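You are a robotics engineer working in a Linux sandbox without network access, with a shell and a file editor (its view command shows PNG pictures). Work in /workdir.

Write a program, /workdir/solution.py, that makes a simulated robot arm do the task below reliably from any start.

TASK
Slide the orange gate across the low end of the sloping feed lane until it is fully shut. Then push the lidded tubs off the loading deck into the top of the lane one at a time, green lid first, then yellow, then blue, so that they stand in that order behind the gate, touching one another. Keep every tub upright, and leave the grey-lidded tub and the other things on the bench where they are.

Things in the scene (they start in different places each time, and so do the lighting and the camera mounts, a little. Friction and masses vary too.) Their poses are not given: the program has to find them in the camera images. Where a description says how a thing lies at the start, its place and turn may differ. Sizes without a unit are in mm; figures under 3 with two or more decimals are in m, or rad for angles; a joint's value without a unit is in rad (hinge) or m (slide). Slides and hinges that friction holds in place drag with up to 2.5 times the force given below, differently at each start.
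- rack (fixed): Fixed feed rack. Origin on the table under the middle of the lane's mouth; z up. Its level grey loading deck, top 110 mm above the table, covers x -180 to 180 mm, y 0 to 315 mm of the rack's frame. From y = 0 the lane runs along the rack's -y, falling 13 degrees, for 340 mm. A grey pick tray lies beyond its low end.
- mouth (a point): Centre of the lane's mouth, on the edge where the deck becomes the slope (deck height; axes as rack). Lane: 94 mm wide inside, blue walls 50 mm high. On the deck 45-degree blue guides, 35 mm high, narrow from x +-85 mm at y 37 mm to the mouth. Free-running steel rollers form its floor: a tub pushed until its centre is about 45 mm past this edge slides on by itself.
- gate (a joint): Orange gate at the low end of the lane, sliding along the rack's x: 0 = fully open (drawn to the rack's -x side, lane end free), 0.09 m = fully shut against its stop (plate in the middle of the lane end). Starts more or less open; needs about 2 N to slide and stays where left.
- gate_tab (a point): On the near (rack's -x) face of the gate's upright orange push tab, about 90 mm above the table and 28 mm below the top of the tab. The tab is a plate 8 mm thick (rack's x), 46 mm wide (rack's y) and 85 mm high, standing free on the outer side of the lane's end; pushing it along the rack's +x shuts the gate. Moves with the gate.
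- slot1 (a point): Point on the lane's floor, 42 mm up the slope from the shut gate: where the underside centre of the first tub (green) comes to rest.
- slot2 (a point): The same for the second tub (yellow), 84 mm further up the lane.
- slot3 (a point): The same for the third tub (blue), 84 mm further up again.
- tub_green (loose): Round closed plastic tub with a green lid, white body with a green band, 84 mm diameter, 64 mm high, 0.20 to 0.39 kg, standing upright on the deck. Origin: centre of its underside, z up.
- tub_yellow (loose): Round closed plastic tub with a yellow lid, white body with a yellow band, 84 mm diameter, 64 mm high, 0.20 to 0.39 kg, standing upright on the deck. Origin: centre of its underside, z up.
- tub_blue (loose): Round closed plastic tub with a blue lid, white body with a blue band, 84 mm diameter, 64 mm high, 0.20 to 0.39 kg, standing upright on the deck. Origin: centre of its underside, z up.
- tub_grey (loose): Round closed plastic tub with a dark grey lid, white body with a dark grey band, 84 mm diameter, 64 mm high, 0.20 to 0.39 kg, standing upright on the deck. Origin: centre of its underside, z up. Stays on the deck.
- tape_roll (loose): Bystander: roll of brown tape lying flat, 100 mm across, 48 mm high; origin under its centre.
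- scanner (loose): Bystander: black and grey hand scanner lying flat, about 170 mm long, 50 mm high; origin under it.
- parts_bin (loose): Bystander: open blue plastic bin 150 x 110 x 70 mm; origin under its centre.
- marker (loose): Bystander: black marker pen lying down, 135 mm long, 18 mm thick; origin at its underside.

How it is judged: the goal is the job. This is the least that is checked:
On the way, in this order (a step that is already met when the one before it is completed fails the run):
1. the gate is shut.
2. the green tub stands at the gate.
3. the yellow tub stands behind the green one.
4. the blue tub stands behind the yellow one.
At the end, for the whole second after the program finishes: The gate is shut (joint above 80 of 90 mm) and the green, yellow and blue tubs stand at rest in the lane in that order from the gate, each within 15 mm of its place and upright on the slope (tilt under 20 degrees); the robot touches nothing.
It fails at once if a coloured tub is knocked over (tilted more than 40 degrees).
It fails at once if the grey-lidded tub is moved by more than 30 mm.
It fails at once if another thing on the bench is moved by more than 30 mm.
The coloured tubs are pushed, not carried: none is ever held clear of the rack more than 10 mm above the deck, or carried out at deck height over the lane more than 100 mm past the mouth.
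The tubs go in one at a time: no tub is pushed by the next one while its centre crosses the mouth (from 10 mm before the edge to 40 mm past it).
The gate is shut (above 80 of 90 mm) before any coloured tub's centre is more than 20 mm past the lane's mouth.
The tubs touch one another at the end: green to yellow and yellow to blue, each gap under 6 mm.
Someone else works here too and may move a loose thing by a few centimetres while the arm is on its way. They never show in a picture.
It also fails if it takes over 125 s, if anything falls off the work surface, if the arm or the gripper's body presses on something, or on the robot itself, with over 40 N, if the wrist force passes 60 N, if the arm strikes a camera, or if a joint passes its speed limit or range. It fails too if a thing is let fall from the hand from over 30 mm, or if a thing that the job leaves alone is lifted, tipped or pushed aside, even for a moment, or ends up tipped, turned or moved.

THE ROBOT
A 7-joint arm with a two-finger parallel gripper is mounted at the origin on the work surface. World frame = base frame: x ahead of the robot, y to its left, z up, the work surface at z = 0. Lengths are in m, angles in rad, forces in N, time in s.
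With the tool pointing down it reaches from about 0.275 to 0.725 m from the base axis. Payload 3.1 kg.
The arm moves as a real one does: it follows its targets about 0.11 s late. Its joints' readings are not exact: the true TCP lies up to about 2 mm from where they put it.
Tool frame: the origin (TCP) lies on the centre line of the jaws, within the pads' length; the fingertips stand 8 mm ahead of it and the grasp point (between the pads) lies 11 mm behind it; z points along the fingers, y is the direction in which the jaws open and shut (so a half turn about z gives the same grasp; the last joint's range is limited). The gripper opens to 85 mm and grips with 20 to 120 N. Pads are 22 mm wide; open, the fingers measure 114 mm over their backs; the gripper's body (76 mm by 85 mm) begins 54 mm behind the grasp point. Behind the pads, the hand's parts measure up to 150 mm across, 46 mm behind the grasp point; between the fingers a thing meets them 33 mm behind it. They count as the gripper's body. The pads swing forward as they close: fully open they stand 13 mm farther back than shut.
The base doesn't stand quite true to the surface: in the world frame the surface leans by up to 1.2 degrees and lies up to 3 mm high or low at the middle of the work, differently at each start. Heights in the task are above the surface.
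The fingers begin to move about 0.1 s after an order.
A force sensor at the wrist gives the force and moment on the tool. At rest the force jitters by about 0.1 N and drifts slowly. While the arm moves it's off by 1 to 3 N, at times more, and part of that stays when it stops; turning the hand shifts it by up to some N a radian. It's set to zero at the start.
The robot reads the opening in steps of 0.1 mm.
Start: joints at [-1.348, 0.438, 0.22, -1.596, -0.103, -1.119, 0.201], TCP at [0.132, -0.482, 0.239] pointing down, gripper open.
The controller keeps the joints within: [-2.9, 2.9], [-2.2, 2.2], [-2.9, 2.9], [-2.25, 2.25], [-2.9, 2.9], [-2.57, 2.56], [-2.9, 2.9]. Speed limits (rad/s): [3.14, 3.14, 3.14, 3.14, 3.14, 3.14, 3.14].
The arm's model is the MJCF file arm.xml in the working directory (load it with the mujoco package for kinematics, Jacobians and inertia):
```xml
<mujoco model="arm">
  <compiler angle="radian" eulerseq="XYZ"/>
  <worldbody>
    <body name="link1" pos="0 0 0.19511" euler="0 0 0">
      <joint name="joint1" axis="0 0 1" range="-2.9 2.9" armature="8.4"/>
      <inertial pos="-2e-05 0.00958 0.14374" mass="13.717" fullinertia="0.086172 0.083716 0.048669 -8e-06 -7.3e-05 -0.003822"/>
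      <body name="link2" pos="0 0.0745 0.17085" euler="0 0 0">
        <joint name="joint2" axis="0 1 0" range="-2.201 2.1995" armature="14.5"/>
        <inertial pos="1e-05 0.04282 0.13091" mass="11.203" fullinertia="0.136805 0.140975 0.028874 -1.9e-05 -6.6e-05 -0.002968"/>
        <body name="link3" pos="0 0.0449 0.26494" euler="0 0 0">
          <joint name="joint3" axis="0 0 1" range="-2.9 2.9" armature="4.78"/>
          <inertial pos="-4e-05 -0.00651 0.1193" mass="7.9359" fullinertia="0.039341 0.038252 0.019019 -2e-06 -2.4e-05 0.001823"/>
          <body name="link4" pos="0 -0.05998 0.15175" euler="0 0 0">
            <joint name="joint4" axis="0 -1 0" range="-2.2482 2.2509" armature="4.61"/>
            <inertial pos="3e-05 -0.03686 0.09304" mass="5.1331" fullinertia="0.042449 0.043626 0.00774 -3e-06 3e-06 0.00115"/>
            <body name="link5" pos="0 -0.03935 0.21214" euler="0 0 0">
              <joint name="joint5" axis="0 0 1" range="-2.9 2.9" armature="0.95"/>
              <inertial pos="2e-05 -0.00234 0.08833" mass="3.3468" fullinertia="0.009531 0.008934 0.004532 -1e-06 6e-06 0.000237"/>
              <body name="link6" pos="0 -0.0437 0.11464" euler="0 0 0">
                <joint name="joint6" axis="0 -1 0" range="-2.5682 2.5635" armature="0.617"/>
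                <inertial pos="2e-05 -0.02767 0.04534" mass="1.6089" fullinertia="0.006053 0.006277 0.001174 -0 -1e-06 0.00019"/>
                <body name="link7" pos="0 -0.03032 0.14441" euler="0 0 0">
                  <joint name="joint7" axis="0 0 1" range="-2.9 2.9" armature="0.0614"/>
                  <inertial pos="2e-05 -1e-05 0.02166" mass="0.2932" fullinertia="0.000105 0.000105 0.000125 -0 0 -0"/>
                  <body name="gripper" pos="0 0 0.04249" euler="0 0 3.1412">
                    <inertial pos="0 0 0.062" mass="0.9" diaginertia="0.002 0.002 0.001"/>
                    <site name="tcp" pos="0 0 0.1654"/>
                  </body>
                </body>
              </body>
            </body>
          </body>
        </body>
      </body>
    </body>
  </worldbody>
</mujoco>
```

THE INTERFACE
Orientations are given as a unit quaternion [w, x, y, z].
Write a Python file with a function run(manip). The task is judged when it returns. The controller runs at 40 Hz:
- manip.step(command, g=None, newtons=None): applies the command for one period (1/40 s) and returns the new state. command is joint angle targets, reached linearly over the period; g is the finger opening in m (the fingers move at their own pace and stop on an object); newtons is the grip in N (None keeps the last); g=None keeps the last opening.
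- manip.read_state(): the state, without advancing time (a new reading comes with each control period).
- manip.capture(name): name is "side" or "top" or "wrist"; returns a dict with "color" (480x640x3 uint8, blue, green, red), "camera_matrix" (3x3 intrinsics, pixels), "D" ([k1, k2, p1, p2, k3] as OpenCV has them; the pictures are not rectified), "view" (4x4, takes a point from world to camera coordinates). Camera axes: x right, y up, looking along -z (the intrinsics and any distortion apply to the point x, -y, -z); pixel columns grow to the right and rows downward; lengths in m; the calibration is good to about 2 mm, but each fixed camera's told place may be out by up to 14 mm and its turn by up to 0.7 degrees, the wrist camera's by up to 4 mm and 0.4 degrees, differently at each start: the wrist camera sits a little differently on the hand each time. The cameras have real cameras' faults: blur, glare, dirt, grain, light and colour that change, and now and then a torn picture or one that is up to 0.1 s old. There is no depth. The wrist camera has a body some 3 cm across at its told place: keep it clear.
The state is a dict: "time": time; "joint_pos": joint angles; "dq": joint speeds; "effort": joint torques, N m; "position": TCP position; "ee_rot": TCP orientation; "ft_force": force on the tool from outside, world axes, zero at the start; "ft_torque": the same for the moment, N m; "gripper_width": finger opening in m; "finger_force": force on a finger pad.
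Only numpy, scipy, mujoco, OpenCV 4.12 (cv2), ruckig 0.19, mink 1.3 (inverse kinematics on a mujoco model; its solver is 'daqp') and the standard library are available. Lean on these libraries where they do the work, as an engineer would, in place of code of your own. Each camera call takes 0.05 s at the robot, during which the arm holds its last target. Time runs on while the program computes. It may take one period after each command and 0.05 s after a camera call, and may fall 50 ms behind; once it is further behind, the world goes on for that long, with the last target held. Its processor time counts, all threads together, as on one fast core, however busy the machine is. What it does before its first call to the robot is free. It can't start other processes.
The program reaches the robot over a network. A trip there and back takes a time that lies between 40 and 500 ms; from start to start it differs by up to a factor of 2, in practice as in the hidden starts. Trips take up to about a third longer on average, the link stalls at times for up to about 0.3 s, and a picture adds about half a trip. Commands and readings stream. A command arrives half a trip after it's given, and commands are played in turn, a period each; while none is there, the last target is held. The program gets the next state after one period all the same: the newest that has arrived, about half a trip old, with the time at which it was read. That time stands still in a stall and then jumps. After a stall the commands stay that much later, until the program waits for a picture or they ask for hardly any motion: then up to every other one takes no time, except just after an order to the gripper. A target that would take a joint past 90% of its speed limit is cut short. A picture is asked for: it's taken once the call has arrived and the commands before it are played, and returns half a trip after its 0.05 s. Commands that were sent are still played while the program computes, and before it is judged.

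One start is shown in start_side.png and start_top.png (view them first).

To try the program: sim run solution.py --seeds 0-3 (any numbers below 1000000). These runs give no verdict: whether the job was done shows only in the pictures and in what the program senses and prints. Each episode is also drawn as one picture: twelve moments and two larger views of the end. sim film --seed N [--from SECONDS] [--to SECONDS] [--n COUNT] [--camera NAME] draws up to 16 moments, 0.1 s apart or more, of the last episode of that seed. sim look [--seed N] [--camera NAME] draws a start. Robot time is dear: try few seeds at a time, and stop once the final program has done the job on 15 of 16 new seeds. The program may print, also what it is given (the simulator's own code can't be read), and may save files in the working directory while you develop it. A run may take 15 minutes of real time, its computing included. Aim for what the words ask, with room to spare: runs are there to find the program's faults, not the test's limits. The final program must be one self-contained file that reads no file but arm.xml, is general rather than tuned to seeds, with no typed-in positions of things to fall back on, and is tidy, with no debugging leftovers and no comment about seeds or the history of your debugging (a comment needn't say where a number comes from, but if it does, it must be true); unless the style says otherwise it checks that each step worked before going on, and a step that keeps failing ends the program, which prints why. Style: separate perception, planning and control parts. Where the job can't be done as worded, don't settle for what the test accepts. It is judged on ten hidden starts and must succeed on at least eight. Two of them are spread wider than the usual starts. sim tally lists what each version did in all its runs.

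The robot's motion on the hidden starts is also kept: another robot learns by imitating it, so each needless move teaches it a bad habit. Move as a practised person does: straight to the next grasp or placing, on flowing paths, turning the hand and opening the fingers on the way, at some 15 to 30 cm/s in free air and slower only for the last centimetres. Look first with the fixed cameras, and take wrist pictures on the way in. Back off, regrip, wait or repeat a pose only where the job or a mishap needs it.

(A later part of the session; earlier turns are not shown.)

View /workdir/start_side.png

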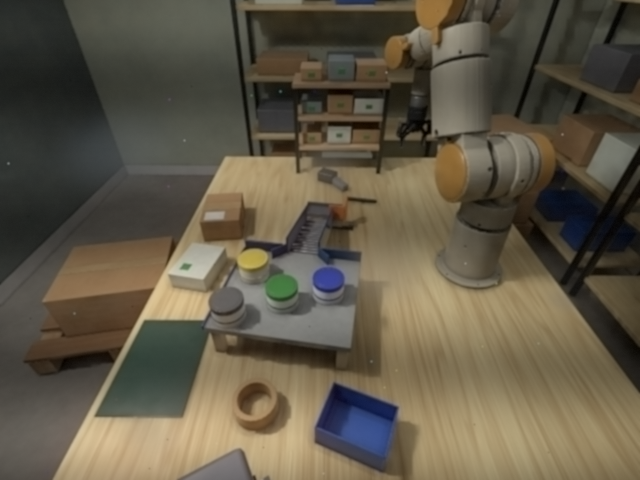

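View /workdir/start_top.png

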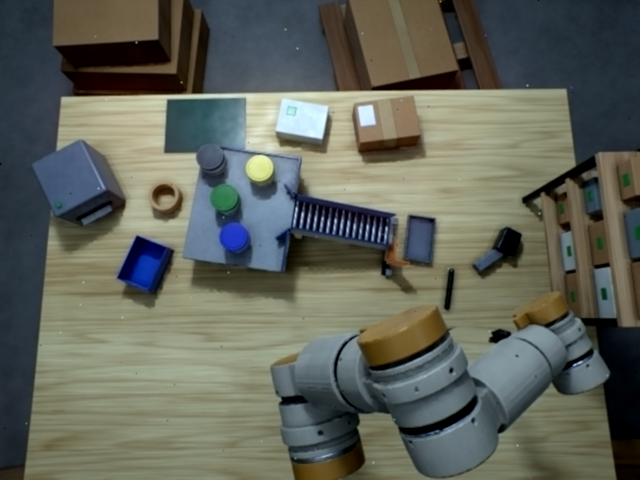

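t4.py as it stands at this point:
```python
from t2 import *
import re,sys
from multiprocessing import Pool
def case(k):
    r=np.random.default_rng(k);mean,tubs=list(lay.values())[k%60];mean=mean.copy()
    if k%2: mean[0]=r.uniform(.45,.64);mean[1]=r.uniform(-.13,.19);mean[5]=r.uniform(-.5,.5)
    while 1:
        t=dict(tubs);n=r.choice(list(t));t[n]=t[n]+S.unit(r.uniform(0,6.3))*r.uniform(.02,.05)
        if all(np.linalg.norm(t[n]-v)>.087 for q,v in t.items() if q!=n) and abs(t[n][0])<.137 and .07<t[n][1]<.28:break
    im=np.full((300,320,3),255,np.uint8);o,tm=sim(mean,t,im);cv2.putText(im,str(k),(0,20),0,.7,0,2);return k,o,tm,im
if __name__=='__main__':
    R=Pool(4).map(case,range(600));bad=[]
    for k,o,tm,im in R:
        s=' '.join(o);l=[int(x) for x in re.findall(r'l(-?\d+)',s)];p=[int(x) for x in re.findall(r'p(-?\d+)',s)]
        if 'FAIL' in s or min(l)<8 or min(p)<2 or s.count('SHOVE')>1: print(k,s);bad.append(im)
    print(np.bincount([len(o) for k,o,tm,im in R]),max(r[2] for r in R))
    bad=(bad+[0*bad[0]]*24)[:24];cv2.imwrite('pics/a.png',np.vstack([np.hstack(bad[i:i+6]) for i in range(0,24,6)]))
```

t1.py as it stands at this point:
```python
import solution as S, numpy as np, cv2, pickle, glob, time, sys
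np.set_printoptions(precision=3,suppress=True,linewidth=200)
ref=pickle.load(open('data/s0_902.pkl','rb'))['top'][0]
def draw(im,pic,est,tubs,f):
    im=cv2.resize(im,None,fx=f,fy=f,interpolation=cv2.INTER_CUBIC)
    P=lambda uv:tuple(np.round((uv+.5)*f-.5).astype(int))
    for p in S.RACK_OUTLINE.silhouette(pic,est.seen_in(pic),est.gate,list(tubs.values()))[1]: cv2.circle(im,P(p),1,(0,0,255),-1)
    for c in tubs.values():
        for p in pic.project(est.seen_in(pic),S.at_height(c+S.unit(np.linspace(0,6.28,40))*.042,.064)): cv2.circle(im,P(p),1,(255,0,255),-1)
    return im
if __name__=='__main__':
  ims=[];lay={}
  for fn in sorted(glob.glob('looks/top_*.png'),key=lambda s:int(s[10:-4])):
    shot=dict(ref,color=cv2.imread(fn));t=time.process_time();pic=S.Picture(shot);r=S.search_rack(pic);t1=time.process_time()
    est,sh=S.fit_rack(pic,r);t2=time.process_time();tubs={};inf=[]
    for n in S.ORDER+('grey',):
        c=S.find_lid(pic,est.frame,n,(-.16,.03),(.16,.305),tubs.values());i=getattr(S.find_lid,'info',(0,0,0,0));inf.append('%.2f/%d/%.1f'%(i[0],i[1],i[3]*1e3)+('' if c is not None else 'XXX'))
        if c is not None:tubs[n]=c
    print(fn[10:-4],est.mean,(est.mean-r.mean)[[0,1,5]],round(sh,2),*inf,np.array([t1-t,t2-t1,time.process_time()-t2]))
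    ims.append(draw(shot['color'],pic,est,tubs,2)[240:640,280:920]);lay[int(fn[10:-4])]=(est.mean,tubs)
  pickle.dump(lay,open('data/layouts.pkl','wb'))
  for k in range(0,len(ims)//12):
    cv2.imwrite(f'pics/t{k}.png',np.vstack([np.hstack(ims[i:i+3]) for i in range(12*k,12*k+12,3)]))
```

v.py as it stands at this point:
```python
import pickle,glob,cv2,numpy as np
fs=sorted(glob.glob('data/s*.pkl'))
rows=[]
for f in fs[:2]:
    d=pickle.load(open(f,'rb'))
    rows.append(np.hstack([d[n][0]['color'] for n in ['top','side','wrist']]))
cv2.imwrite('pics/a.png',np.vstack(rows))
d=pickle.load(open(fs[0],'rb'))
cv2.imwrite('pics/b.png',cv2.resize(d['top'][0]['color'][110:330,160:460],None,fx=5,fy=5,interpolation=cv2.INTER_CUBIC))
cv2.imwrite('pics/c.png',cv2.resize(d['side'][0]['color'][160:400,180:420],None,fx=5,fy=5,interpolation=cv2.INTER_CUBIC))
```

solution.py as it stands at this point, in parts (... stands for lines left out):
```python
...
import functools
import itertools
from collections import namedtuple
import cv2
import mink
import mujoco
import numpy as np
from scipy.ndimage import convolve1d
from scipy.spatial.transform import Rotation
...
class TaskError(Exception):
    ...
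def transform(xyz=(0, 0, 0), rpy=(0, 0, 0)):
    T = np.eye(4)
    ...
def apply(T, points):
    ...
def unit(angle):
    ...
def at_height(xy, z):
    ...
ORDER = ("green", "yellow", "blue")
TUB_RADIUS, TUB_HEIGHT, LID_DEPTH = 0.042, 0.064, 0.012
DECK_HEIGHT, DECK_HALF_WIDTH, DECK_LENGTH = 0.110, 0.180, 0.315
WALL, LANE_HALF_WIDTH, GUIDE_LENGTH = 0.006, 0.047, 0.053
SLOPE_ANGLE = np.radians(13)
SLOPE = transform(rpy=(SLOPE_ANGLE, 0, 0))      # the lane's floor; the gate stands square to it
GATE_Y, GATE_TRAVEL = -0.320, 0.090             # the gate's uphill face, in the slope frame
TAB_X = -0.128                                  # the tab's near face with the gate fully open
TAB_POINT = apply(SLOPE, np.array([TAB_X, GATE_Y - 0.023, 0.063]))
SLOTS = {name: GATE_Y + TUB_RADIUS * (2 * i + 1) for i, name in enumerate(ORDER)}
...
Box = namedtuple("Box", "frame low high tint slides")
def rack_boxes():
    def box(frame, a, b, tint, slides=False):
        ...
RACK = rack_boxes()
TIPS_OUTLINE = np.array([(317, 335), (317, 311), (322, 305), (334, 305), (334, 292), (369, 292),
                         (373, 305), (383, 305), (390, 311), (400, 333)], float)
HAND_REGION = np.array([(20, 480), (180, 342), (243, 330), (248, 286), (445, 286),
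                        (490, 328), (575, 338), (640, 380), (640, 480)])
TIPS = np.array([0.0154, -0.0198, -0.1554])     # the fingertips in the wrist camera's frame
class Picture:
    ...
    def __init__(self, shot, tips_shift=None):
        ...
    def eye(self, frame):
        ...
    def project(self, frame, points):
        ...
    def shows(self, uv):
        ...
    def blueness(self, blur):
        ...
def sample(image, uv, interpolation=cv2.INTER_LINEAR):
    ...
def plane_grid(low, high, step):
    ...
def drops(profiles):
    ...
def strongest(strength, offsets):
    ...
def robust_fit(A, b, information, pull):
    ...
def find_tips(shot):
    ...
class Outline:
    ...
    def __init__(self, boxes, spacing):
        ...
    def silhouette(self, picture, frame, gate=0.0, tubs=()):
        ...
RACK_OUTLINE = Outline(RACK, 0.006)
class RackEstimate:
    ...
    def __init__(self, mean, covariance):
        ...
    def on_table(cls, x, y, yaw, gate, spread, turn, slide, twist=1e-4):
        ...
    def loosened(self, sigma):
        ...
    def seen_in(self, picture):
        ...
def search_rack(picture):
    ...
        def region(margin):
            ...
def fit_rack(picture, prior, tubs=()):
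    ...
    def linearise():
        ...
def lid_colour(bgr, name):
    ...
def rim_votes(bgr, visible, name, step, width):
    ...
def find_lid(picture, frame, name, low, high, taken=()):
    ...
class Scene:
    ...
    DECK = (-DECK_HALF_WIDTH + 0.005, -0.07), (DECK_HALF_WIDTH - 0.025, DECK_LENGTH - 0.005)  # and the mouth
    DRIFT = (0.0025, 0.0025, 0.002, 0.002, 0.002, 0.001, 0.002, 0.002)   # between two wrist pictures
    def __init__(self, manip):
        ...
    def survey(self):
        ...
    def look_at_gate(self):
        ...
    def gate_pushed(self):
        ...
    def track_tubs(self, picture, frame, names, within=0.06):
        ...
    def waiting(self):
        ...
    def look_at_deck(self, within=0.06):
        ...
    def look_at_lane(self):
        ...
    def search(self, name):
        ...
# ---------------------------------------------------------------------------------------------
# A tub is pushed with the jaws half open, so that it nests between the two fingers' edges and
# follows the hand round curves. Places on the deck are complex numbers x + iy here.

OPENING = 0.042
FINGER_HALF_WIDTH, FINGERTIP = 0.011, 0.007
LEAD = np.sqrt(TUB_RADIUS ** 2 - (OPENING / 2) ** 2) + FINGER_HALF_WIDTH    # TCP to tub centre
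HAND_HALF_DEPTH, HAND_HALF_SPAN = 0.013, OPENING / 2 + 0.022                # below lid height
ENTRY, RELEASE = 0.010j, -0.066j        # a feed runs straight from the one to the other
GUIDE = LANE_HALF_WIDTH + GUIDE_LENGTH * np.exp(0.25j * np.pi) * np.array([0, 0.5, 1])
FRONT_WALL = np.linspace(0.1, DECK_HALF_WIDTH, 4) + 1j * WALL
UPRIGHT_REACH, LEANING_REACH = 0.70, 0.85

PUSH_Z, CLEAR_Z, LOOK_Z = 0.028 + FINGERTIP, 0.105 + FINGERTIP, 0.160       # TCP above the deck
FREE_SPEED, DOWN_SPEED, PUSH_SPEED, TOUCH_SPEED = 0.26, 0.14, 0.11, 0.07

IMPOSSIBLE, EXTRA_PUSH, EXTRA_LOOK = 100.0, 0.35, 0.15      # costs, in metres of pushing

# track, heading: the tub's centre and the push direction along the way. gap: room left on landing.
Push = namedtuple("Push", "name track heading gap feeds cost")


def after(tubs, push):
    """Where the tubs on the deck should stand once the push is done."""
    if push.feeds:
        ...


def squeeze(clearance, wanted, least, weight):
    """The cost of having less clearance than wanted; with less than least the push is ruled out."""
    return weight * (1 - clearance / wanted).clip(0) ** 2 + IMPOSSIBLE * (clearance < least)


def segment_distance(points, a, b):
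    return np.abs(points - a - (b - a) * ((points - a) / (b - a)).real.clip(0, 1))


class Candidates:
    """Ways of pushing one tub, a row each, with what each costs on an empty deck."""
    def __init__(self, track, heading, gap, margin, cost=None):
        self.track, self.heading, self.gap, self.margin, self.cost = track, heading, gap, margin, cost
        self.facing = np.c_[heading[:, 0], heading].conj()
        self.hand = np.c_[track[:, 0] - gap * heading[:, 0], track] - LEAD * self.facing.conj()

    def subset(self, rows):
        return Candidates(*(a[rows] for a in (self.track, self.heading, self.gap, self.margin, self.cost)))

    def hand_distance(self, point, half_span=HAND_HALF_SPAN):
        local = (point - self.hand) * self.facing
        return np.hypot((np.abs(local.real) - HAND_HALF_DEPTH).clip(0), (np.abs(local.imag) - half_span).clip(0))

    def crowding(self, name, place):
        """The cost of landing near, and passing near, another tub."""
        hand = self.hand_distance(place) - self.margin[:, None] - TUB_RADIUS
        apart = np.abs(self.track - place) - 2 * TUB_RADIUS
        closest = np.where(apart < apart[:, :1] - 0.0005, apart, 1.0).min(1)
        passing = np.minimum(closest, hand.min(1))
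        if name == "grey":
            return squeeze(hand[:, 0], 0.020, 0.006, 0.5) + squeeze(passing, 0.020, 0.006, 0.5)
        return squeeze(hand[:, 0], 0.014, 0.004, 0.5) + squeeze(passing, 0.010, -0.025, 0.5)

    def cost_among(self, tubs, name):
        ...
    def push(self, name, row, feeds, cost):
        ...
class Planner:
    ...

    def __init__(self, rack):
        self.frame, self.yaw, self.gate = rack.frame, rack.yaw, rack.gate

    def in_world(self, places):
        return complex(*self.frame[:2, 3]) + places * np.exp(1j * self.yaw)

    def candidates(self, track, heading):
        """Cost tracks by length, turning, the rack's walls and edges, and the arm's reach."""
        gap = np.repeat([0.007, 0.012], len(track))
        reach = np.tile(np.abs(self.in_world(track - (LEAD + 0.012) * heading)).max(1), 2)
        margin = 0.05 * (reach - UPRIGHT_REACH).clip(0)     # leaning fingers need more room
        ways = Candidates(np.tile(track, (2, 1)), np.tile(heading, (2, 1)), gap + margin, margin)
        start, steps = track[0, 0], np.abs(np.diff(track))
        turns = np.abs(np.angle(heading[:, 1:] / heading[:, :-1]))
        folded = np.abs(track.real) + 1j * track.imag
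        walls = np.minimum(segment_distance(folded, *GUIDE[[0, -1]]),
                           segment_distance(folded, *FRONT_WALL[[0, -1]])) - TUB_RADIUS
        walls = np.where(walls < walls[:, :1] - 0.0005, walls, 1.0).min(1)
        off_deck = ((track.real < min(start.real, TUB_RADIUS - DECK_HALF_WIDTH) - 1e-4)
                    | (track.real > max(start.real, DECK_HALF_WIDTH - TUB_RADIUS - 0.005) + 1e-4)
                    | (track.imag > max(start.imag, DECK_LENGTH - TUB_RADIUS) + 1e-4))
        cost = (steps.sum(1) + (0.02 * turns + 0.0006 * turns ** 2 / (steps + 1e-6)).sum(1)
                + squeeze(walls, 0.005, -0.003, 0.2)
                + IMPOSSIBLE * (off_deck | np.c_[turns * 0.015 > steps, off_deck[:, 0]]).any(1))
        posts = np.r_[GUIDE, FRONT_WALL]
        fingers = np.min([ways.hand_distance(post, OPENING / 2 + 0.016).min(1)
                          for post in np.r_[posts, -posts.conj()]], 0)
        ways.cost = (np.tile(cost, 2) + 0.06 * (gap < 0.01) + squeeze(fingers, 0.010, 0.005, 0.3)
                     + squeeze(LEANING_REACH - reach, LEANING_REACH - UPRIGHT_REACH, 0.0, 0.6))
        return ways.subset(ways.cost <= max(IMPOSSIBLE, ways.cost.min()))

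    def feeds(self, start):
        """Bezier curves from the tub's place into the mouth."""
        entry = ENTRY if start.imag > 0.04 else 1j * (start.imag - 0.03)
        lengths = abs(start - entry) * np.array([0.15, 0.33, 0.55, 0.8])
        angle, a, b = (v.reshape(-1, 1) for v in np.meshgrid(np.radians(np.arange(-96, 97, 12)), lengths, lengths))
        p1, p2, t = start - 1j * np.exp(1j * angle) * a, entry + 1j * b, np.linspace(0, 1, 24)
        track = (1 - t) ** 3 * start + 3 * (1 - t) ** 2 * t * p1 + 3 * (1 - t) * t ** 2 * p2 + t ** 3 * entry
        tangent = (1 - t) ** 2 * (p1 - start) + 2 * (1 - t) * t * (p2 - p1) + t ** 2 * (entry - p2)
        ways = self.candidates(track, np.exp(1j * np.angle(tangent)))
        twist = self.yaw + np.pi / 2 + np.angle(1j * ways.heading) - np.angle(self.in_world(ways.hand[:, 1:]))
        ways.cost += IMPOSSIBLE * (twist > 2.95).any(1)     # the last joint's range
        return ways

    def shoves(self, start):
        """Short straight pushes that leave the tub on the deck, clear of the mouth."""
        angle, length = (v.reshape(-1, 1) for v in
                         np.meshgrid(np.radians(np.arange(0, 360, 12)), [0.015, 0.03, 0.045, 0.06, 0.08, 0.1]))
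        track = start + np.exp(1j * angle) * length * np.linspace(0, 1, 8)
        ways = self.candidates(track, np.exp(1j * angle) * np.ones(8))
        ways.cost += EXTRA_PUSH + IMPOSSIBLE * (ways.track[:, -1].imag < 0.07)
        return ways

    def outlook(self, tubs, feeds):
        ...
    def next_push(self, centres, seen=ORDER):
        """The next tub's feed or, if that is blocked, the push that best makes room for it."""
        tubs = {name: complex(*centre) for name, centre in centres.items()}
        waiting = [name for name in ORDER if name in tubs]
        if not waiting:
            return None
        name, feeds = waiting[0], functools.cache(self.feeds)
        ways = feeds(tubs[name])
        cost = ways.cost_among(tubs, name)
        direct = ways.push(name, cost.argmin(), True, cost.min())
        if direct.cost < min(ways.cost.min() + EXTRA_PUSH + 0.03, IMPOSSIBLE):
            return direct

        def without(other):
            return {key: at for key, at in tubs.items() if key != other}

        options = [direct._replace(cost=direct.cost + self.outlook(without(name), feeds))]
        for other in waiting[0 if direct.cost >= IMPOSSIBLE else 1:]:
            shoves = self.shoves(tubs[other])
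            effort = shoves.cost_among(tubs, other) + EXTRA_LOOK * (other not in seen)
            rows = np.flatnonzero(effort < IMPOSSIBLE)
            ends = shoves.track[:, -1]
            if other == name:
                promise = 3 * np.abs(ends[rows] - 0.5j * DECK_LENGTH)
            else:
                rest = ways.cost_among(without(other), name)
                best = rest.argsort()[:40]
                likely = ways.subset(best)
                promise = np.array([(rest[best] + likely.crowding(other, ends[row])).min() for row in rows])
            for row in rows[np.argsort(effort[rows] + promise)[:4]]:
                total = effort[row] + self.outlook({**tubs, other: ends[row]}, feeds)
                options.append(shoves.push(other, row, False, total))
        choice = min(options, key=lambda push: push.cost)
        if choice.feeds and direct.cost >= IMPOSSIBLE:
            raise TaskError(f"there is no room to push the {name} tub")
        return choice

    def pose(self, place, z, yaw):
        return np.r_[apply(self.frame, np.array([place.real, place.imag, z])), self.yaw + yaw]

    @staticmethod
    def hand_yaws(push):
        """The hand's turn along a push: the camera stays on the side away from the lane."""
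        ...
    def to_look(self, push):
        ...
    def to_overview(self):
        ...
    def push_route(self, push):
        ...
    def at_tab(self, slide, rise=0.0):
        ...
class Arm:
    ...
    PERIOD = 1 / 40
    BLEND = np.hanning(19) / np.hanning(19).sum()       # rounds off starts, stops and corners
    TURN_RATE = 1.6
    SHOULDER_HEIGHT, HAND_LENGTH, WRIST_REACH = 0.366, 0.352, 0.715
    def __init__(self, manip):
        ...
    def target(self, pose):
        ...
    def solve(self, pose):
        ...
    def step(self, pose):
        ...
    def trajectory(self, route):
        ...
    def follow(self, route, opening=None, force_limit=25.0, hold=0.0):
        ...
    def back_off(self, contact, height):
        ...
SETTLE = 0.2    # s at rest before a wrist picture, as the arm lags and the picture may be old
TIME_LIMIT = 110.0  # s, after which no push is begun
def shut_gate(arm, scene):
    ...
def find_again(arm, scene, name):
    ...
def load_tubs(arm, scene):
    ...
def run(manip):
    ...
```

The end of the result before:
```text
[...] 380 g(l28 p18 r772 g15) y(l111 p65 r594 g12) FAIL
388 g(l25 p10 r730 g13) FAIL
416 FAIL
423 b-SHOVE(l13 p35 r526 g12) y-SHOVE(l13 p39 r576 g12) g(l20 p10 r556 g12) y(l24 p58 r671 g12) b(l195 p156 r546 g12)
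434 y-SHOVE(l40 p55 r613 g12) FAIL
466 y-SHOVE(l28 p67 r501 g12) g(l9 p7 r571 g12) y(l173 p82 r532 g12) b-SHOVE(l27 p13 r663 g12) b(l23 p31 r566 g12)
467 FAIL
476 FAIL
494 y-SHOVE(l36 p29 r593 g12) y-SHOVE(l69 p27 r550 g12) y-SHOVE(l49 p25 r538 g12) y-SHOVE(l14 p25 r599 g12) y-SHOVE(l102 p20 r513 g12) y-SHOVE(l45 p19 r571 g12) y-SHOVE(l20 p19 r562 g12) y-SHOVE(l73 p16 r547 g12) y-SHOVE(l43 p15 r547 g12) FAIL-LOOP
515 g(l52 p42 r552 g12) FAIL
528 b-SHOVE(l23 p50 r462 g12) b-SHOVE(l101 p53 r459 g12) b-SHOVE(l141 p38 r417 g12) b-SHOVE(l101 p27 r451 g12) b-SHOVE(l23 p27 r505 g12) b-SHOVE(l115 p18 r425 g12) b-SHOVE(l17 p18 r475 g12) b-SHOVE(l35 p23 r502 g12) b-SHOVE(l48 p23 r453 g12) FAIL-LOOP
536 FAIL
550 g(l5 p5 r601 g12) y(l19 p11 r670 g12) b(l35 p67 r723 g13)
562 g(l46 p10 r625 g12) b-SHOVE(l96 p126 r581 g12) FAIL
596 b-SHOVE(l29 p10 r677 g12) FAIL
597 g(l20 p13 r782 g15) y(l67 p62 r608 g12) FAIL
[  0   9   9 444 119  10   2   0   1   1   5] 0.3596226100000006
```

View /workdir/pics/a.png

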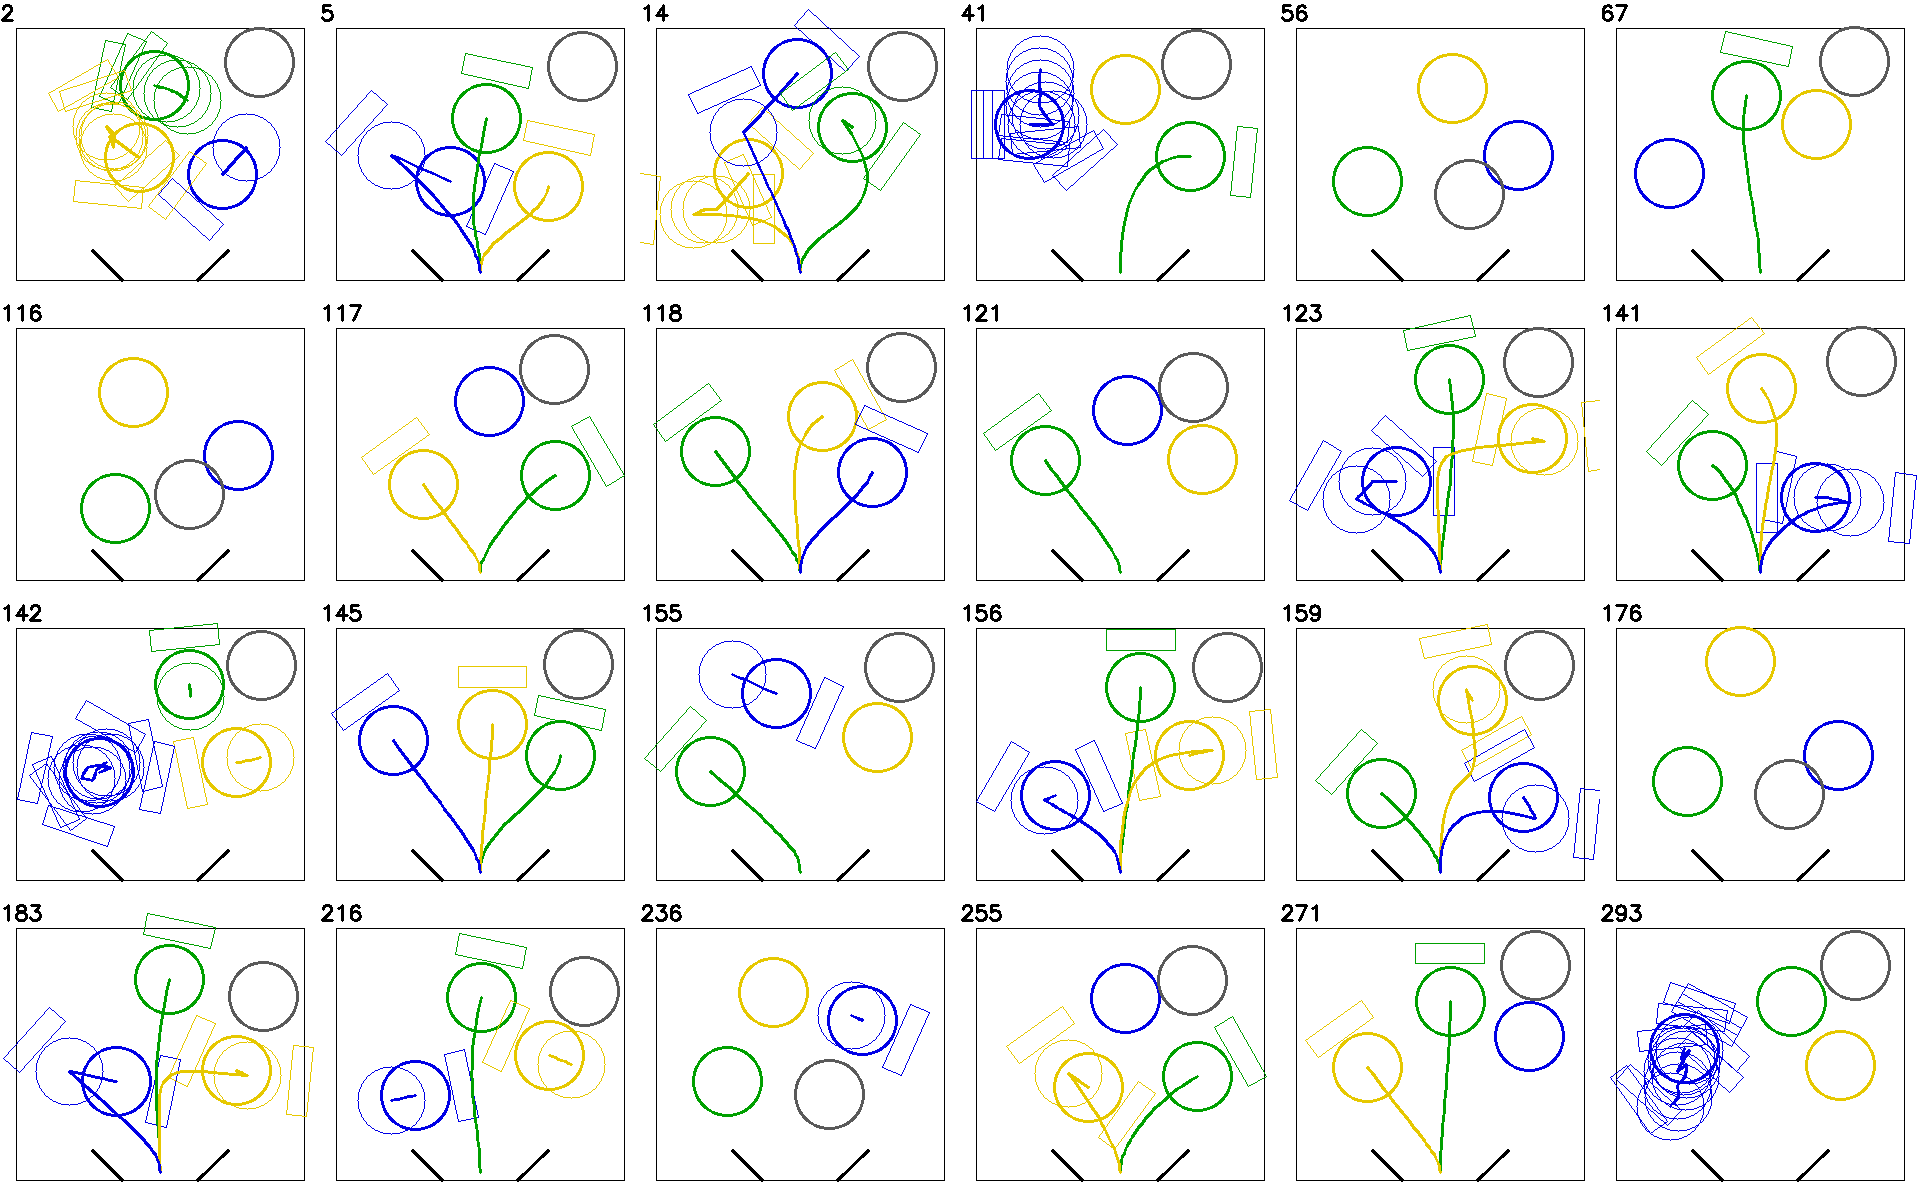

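```bash
cd /workdir; python - <<'E'
s=open('solution.py').read()
def rep(a,b):
    global s
    assert s.count(a)==1,(a,s.count(a)); s=s.replace(a,b)
def between(a,b,new):
    global s
    i=s.index(a);j=s.index(b,i);s=s[:i]+new+s[j:]
rep("0.013, OPENING / 2 + 0.022 ","0.013, OPENING / 2 + 0.017 ")
rep("0.028 + FINGERTIP","0.031 + FINGERTIP")
rep("# track, heading: the tub's centre and the push direction along the way. gap: room left on landing.","# track, heading: the tub's centre and the way the fingers face along it. gap: room left on landing.")
rep("def hand_distance(self, point, half_span=HAND_HALF_SPAN):","def hand_distance(self, point):")
rep("""        return np.hypot((np.abs(local.real) - HAND_HALF_DEPTH).clip(0), (np.abs(local.imag) - half_span).clip(0))""","""        return np.hypot((np.abs(local.real) - HAND_HALF_DEPTH).clip(0),
                        (np.abs(local.imag) - HAND_HALF_SPAN).clip(0))""")
between("    def candidates(self","    def feeds(self",'''    def candidates(self, track, direction, fade):
        """Ways to follow the tracks, costed by length, turning, the rack's walls and the arm's reach.

        In a tight spot the hand may land closer, or askew of the push by an angle that fades out.
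        """
        start, steps = track[0, 0], np.abs(np.diff(track))
        turns = np.abs(np.angle(direction[:, 1:] / direction[:, :-1]))
        folded = np.abs(track.real) + 1j * track.imag
        walls = np.minimum(segment_distance(folded, *GUIDE[[0, -1]]),
                           segment_distance(folded, *FRONT_WALL[[0, -1]])) - TUB_RADIUS
        off_deck = ((track.real < min(start.real, TUB_RADIUS - DECK_HALF_WIDTH) - 1e-4)
                    | (track.real > max(start.real, DECK_HALF_WIDTH - TUB_RADIUS - 0.005) + 1e-4)
                    | (track.imag > max(start.imag, DECK_LENGTH - TUB_RADIUS) + 1e-4))
        cost = (steps.sum(1) + (0.02 * turns + 0.0006 * turns ** 2 / (steps + 1e-6)).sum(1)
                + squeeze(closest_approach(walls), 0.005, -0.003, 0.2)
                + IMPOSSIBLE * (off_deck.any(1) | (turns * 0.015 > steps).any(1)))

        rows = np.flatnonzero(cost <= max(IMPOSSIBLE, cost.min()))
        row, skew, gap = (v.ravel() for v in np.meshgrid(rows, (-SKEW, 0, SKEW), (0.007, 0.012)))
        track, heading = track[row], direction[row] * np.exp(1j * skew[:, None] * fade)
        reach = np.abs(self.in_world(track - (LEAD + gap[:, None]) * heading)).max(1)
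        margin = 0.05 * (reach - UPRIGHT_REACH).clip(0)     # leaning fingers need more room
        ways = Candidates(track, heading, gap + margin, margin)
        posts = np.r_[GUIDE, FRONT_WALL]
        fingers = np.min([ways.hand_distance(post).min(1) for post in np.r_[posts, -posts.conj()]], 0)
        ways.cost = (cost[row] + 0.08 * (gap < 0.01) + 0.1 * (skew != 0) + squeeze(fingers, 0.009, 0.004, 0.3)
                     + squeeze(LEANING_REACH - reach, LEANING_REACH - UPRIGHT_REACH, 0.0, 0.6))
        return ways

''')
rep("self.candidates(track, np.exp(1j * np.angle(tangent)))","self.candidates(track, np.exp(1j * np.angle(tangent)), fade=np.cos(t * np.pi / 2) ** 2)")
rep("self.candidates(track, np.exp(1j * angle) * np.ones(8))","self.candidates(track, np.exp(1j * angle) * np.ones(8), fade=np.ones(8))")
rep("""        apart = np.abs(self.track - place) - 2 * TUB_RADIUS
        closest = np.where(apart < apart[:, :1] - 0.0005, apart, 1.0).min(1)
        passing = np.minimum(closest, hand.min(1))
""","""        passing = np.minimum(closest_approach(np.abs(self.track - place) - 2 * TUB_RADIUS), hand.min(1))
""")
rep("def segment_distance(",'''def closest_approach(clearance):
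    """The least clearance along each track, not counting a close start that the tub moves away from."""
    return np.where(clearance < clearance[:, :1] - 0.0005, clearance, 1.0).min(1)


def segment_distance(''')
rep("ENTRY, RELEASE =","SKEW = np.radians(18)                   # the tub stays nested when pushed this far off centre\nENTRY, RELEASE =")
between("        options = [direct._replace","    def pose(self",'''        options = []
        if direct.cost < IMPOSSIBLE:
            options.append(direct._replace(cost=direct.cost + self.outlook(without(name), feeds)))
        as_it_stands = self.outlook(tubs, feeds)
        for other in waiting[1:] if options else waiting:
            shoves = self.shoves(tubs[other])
            effort = shoves.cost_among(tubs, other) + EXTRA_LOOK * (other not in seen)
            ends, rows = shoves.track[:, -1], effort.argsort()
            rows = rows[np.unique(ends[rows], return_index=True)[1]]    # the best way to each place
            rows = rows[effort[rows] < IMPOSSIBLE]
            if other == name:
                promise = 3 * np.abs(ends[rows] - 0.5j * DECK_LENGTH)
            else:
                rest = ways.cost_among(without(other), name)
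                best = rest.argsort()[:60]
                likely = ways.subset(best)
                promise = np.array([(rest[best] + likely.crowding(other, ends[row])).min() for row in rows])
            for row in rows[np.argsort(effort[rows] + promise)[:4]]:
                outlook = self.outlook({**tubs, other: ends[row]}, feeds)
                if outlook < as_it_stands - 0.02:
                    options.append(shoves.push(other, row, False, effort[row] + outlook))
        if not options:
            raise TaskError(f"there is no room to push the {name} tub")
        return min(options, key=lambda push: push.cost)

''')
open('solution.py','w').write(s)
E
export OMP_NUM_THREADS=1; python t4.py; python - <<'E'
import pickle,cv2,numpy as np
lay=pickle.load(open('data/layouts.pkl','rb'))
g=np.array([t['grey'] for m,t in lay.values()])*1e3
for s,x in zip(lay,g):
    if np.abs(x-np.median(g,0)).max()>9:print(s,x)
cv2.imwrite('pics/b.png',cv2.resize(cv2.imread('looks/top_59.png')[140:300,180:360],None,fx=5,fy=5,interpolation=cv2.INTER_CUBIC))
E
grep '^59' t1.out
```

View /workdir/pics/b.png

View /workdir/pics/a.png

```text
2 b-SHOVE(l15 p22 r697 g12) y-SHOVE(l15 p7 r638 g12) g(l64 p9 r638 g12) y(l173 p39 r591 g12) b(l120 p106 r762 g14)
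56 b-SHOVE(l40 p-6 r678 g12) y-SHOVE(l28 p2 r665 g12) y-SHOVE(l23 p6 r632 g12) b-SHOVE(l21 p-2 r667 g12) g-SHOVE(l33 p14 r449 g12) b-SHOVE(l15 p-14 r662 g12) b-SHOVE(l30 p-14 r651 g12) y-SHOVE(l10 p-12 r585 g12) FAIL
116 b-SHOVE(l40 p-6 r678 g12) b-SHOVE(l45 p-2 r683 g12) y-SHOVE(l20 p10 r538 g12) y-SHOVE(l27 p13 r546 g12) b-SHOVE(l38 p0 r668 g12) g-SHOVE(l19 p10 r499 g12) FAIL
176 b-SHOVE(l40 p-6 r678 g12) b-SHOVE(l33 p-2 r676 g12) b-SHOVE(l37 p0 r675 g12) y-SHOVE(l17 p13 r653 g12) b-SHOVE(l29 p7 r658 g12) FAIL
236 b-SHOVE(l36 p17 r681 g12) b-SHOVE(l16 p4 r660 g12) y-SHOVE(l21 p4 r613 g12) FAIL
296 b-SHOVE(l40 p-6 r678 g12) b-SHOVE(l45 p-2 r683 g12) y-SHOVE(l18 p10 r538 g12) y-SHOVE(l39 p13 r544 g12) b-SHOVE(l38 p0 r668 g12) FAIL
315 y-SHOVE(l6 p10 r680 g12) g(l24 p34 r809 g17) y(l11 p10 r667 g12) b(l59 p39 r766 g15)
356 b-SHOVE(l40 p-6 r678 g12) b-SHOVE(l45 p-2 r683 g12) y-SHOVE(l40 p8 r613 g12) g-SHOVE(l71 p17 r439 g12) b-SHOVE(l38 p-5 r668 g12) FAIL
375 y-SHOVE(l40 p36 r697 g12) b-SHOVE(l19 p32 r742 g13) g(l52 p11 r855 g14) y(l95 p90 r664 g12) b(l79 p29 r777 g15)
416 b-SHOVE(l40 p-6 r678 g12) b-SHOVE(l45 p-2 r683 g12) y-SHOVE(l20 p10 r538 g12) y-SHOVE(l27 p13 r546 g12) b-SHOVE(l38 p0 r668 g12) g-SHOVE(l140 p24 r430 g12) FAIL
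476 b-SHOVE(l40 p-6 r678 g12) b-SHOVE(l45 p-2 r683 g12) g-SHOVE(l102 p18 r427 g12) y-SHOVE(l12 p10 r550 g12) b-SHOVE(l38 p0 r668 g12) FAIL
536 b-SHOVE(l40 p-6 r678 g12) b-SHOVE(l45 p-2 r683 g12) y-SHOVE(l20 p10 r538 g12) y-SHOVE(l32 p13 r544 g12) g-SHOVE(l93 p17 r438 g12) g-SHOVE(l54 p12 r466 g12) b-SHOVE(l38 p0 r668 g12) FAIL
596 b-SHOVE(l26 p8 r672 g12) y-SHOVE(l35 p8 r605 g12) FAIL
[  0   0   0 480 110   2   4   2   1   1] 1.0141912560000002
21 [130.19296638 278.38268415]
29 [120.83011944 279.42471887]
31 [113.28663846 260.54460444]
47 [133.11965204 278.73495611]
48 [129.49836111 277.4833257 ]
59 [ 37.03092784 107.08288759]
59 [ 0.502  0.002  0.115  0.009 -0.002 -0.183  0.041  0.   ] [-0.008 -0.008  0.026] 0.47 0.83/61/-0.6 0.84/67/-0.9 0.85/55/-0.7 0.56/45/-0.4 [0.293 0.111 0.119]
```

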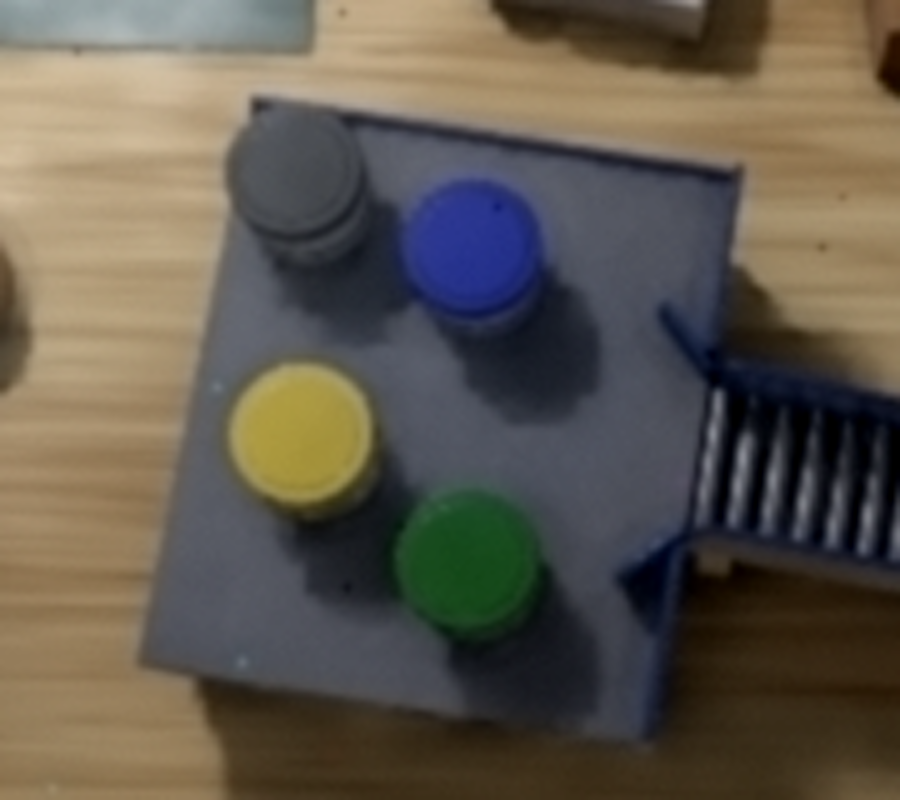

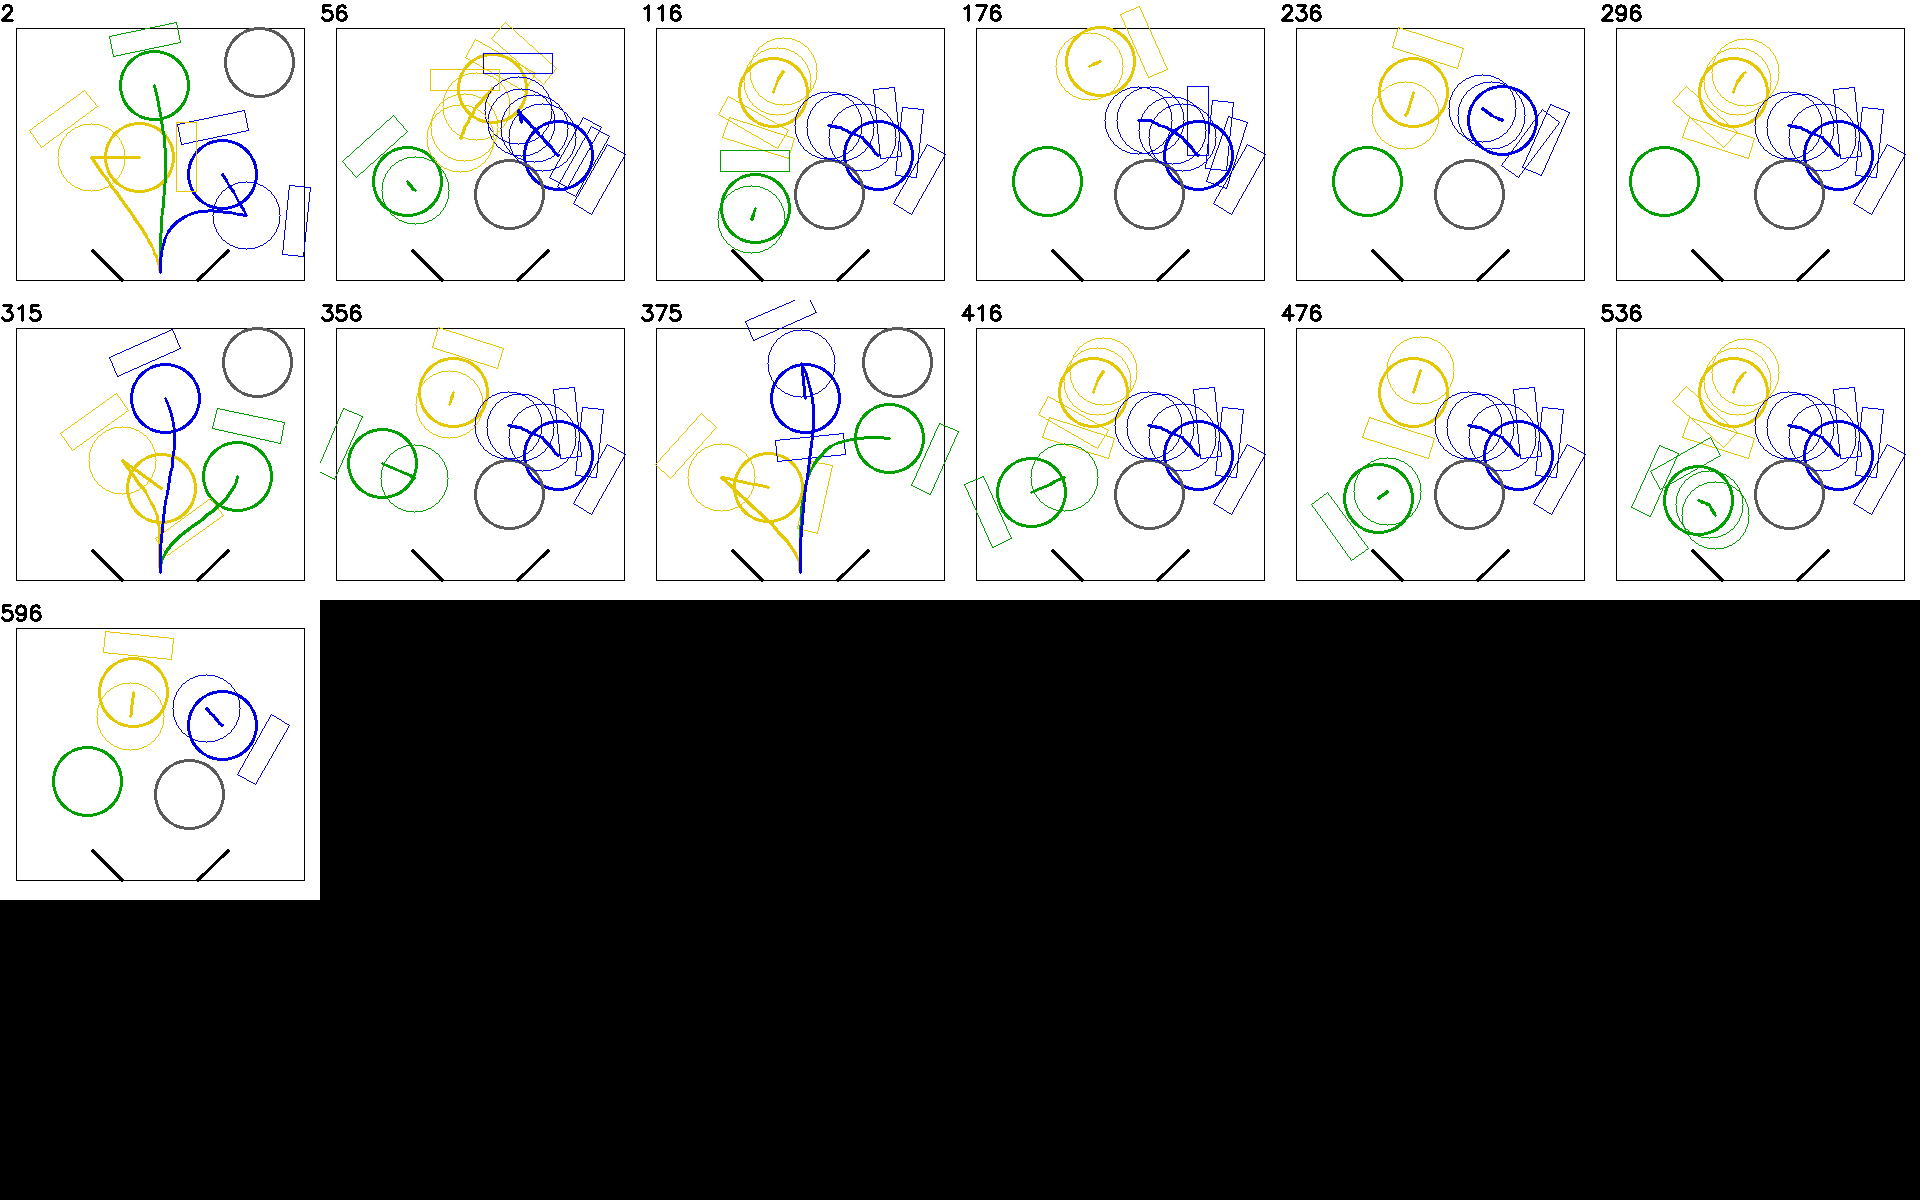

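```bash
cd /workdir; for s in $(seq 63 110); do p=$(sim look --seed $s --camera top | awk '/picture/{print $2}'); cp $p looks/top_$s.png; rm $p; done; export OMP_NUM_THREADS=1; python t1.py > t1.out; grep XXX t1.out; cat > t5.py <<'E'
import solution as S, numpy as np, cv2, pickle
from t1 import ref
np.set_printoptions(precision=2,suppress=True,linewidth=200)
lay=pickle.load(open('data/layouts.pkl','rb'));R=[];names=['lid','+base','+.5base','+mid','+base+mid','+skirt','+skirt+base']
for s,(mean,tubs) in lay.items():
    pic=S.Picture(dict(ref,color=cv2.imread(f'looks/top_{s}.png')));fr=S.RackEstimate(mean,None).frame
    grid=S.plane_grid((-.225,-.12),(.205,.36),.002);V={}
    for z in(.06,.05,.025,0.):
        uv=pic.project(fr,S.at_height(grid,z));V[z]=S.rim_votes(S.sample(pic.bgr,uv),np.ones(uv.shape[:2],np.float32),'grey',.002,.0025)
    ok=((grid>=S.Scene.DECK[0])&(grid<=S.Scene.DECK[1])).all(-1)
    for k in S.ORDER: ok&=np.linalg.norm(grid-tubs[k],axis=-1)>.081
    d=np.linalg.norm(grid-[.124,.269],axis=-1)
    R.append([(v*ok)[d<.018].max()-(v*ok)[d>.03].max() for v in(V[.06],V[.06]+V[0],V[.06]+.5*V[0],V[.06]+V[.025],V[.06]+V[0]+V[.025],V[.06]+V[.05],V[.06]+V[.05]+V[0])])
R=np.array(R)
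for n,r in zip(names,R.T):print(n,np.sort(r)[:8],np.median(r).round(2),np.array(list(lay))[r.argsort()[:4]])
E
python t5.py
```

```text
72 [ 0.509 -0.068  0.114  0.006  0.001  0.019  0.007  0.   ] [-0.011  0.002  0.019] 0.59 0.44/71/0.8 0.00/0/0.0XXX 0.86/62/-0.8 0.51/48/-0.5 [0.341 0.128 0.146]
Traceback (most recent call last):
  File "/workdir/t5.py", line 11, in <module>
    for k in S.ORDER: ok&=np.linalg.norm(grid-tubs[k],axis=-1)>.081
                                              ~~~~^^^
KeyError: 'yellow'
```

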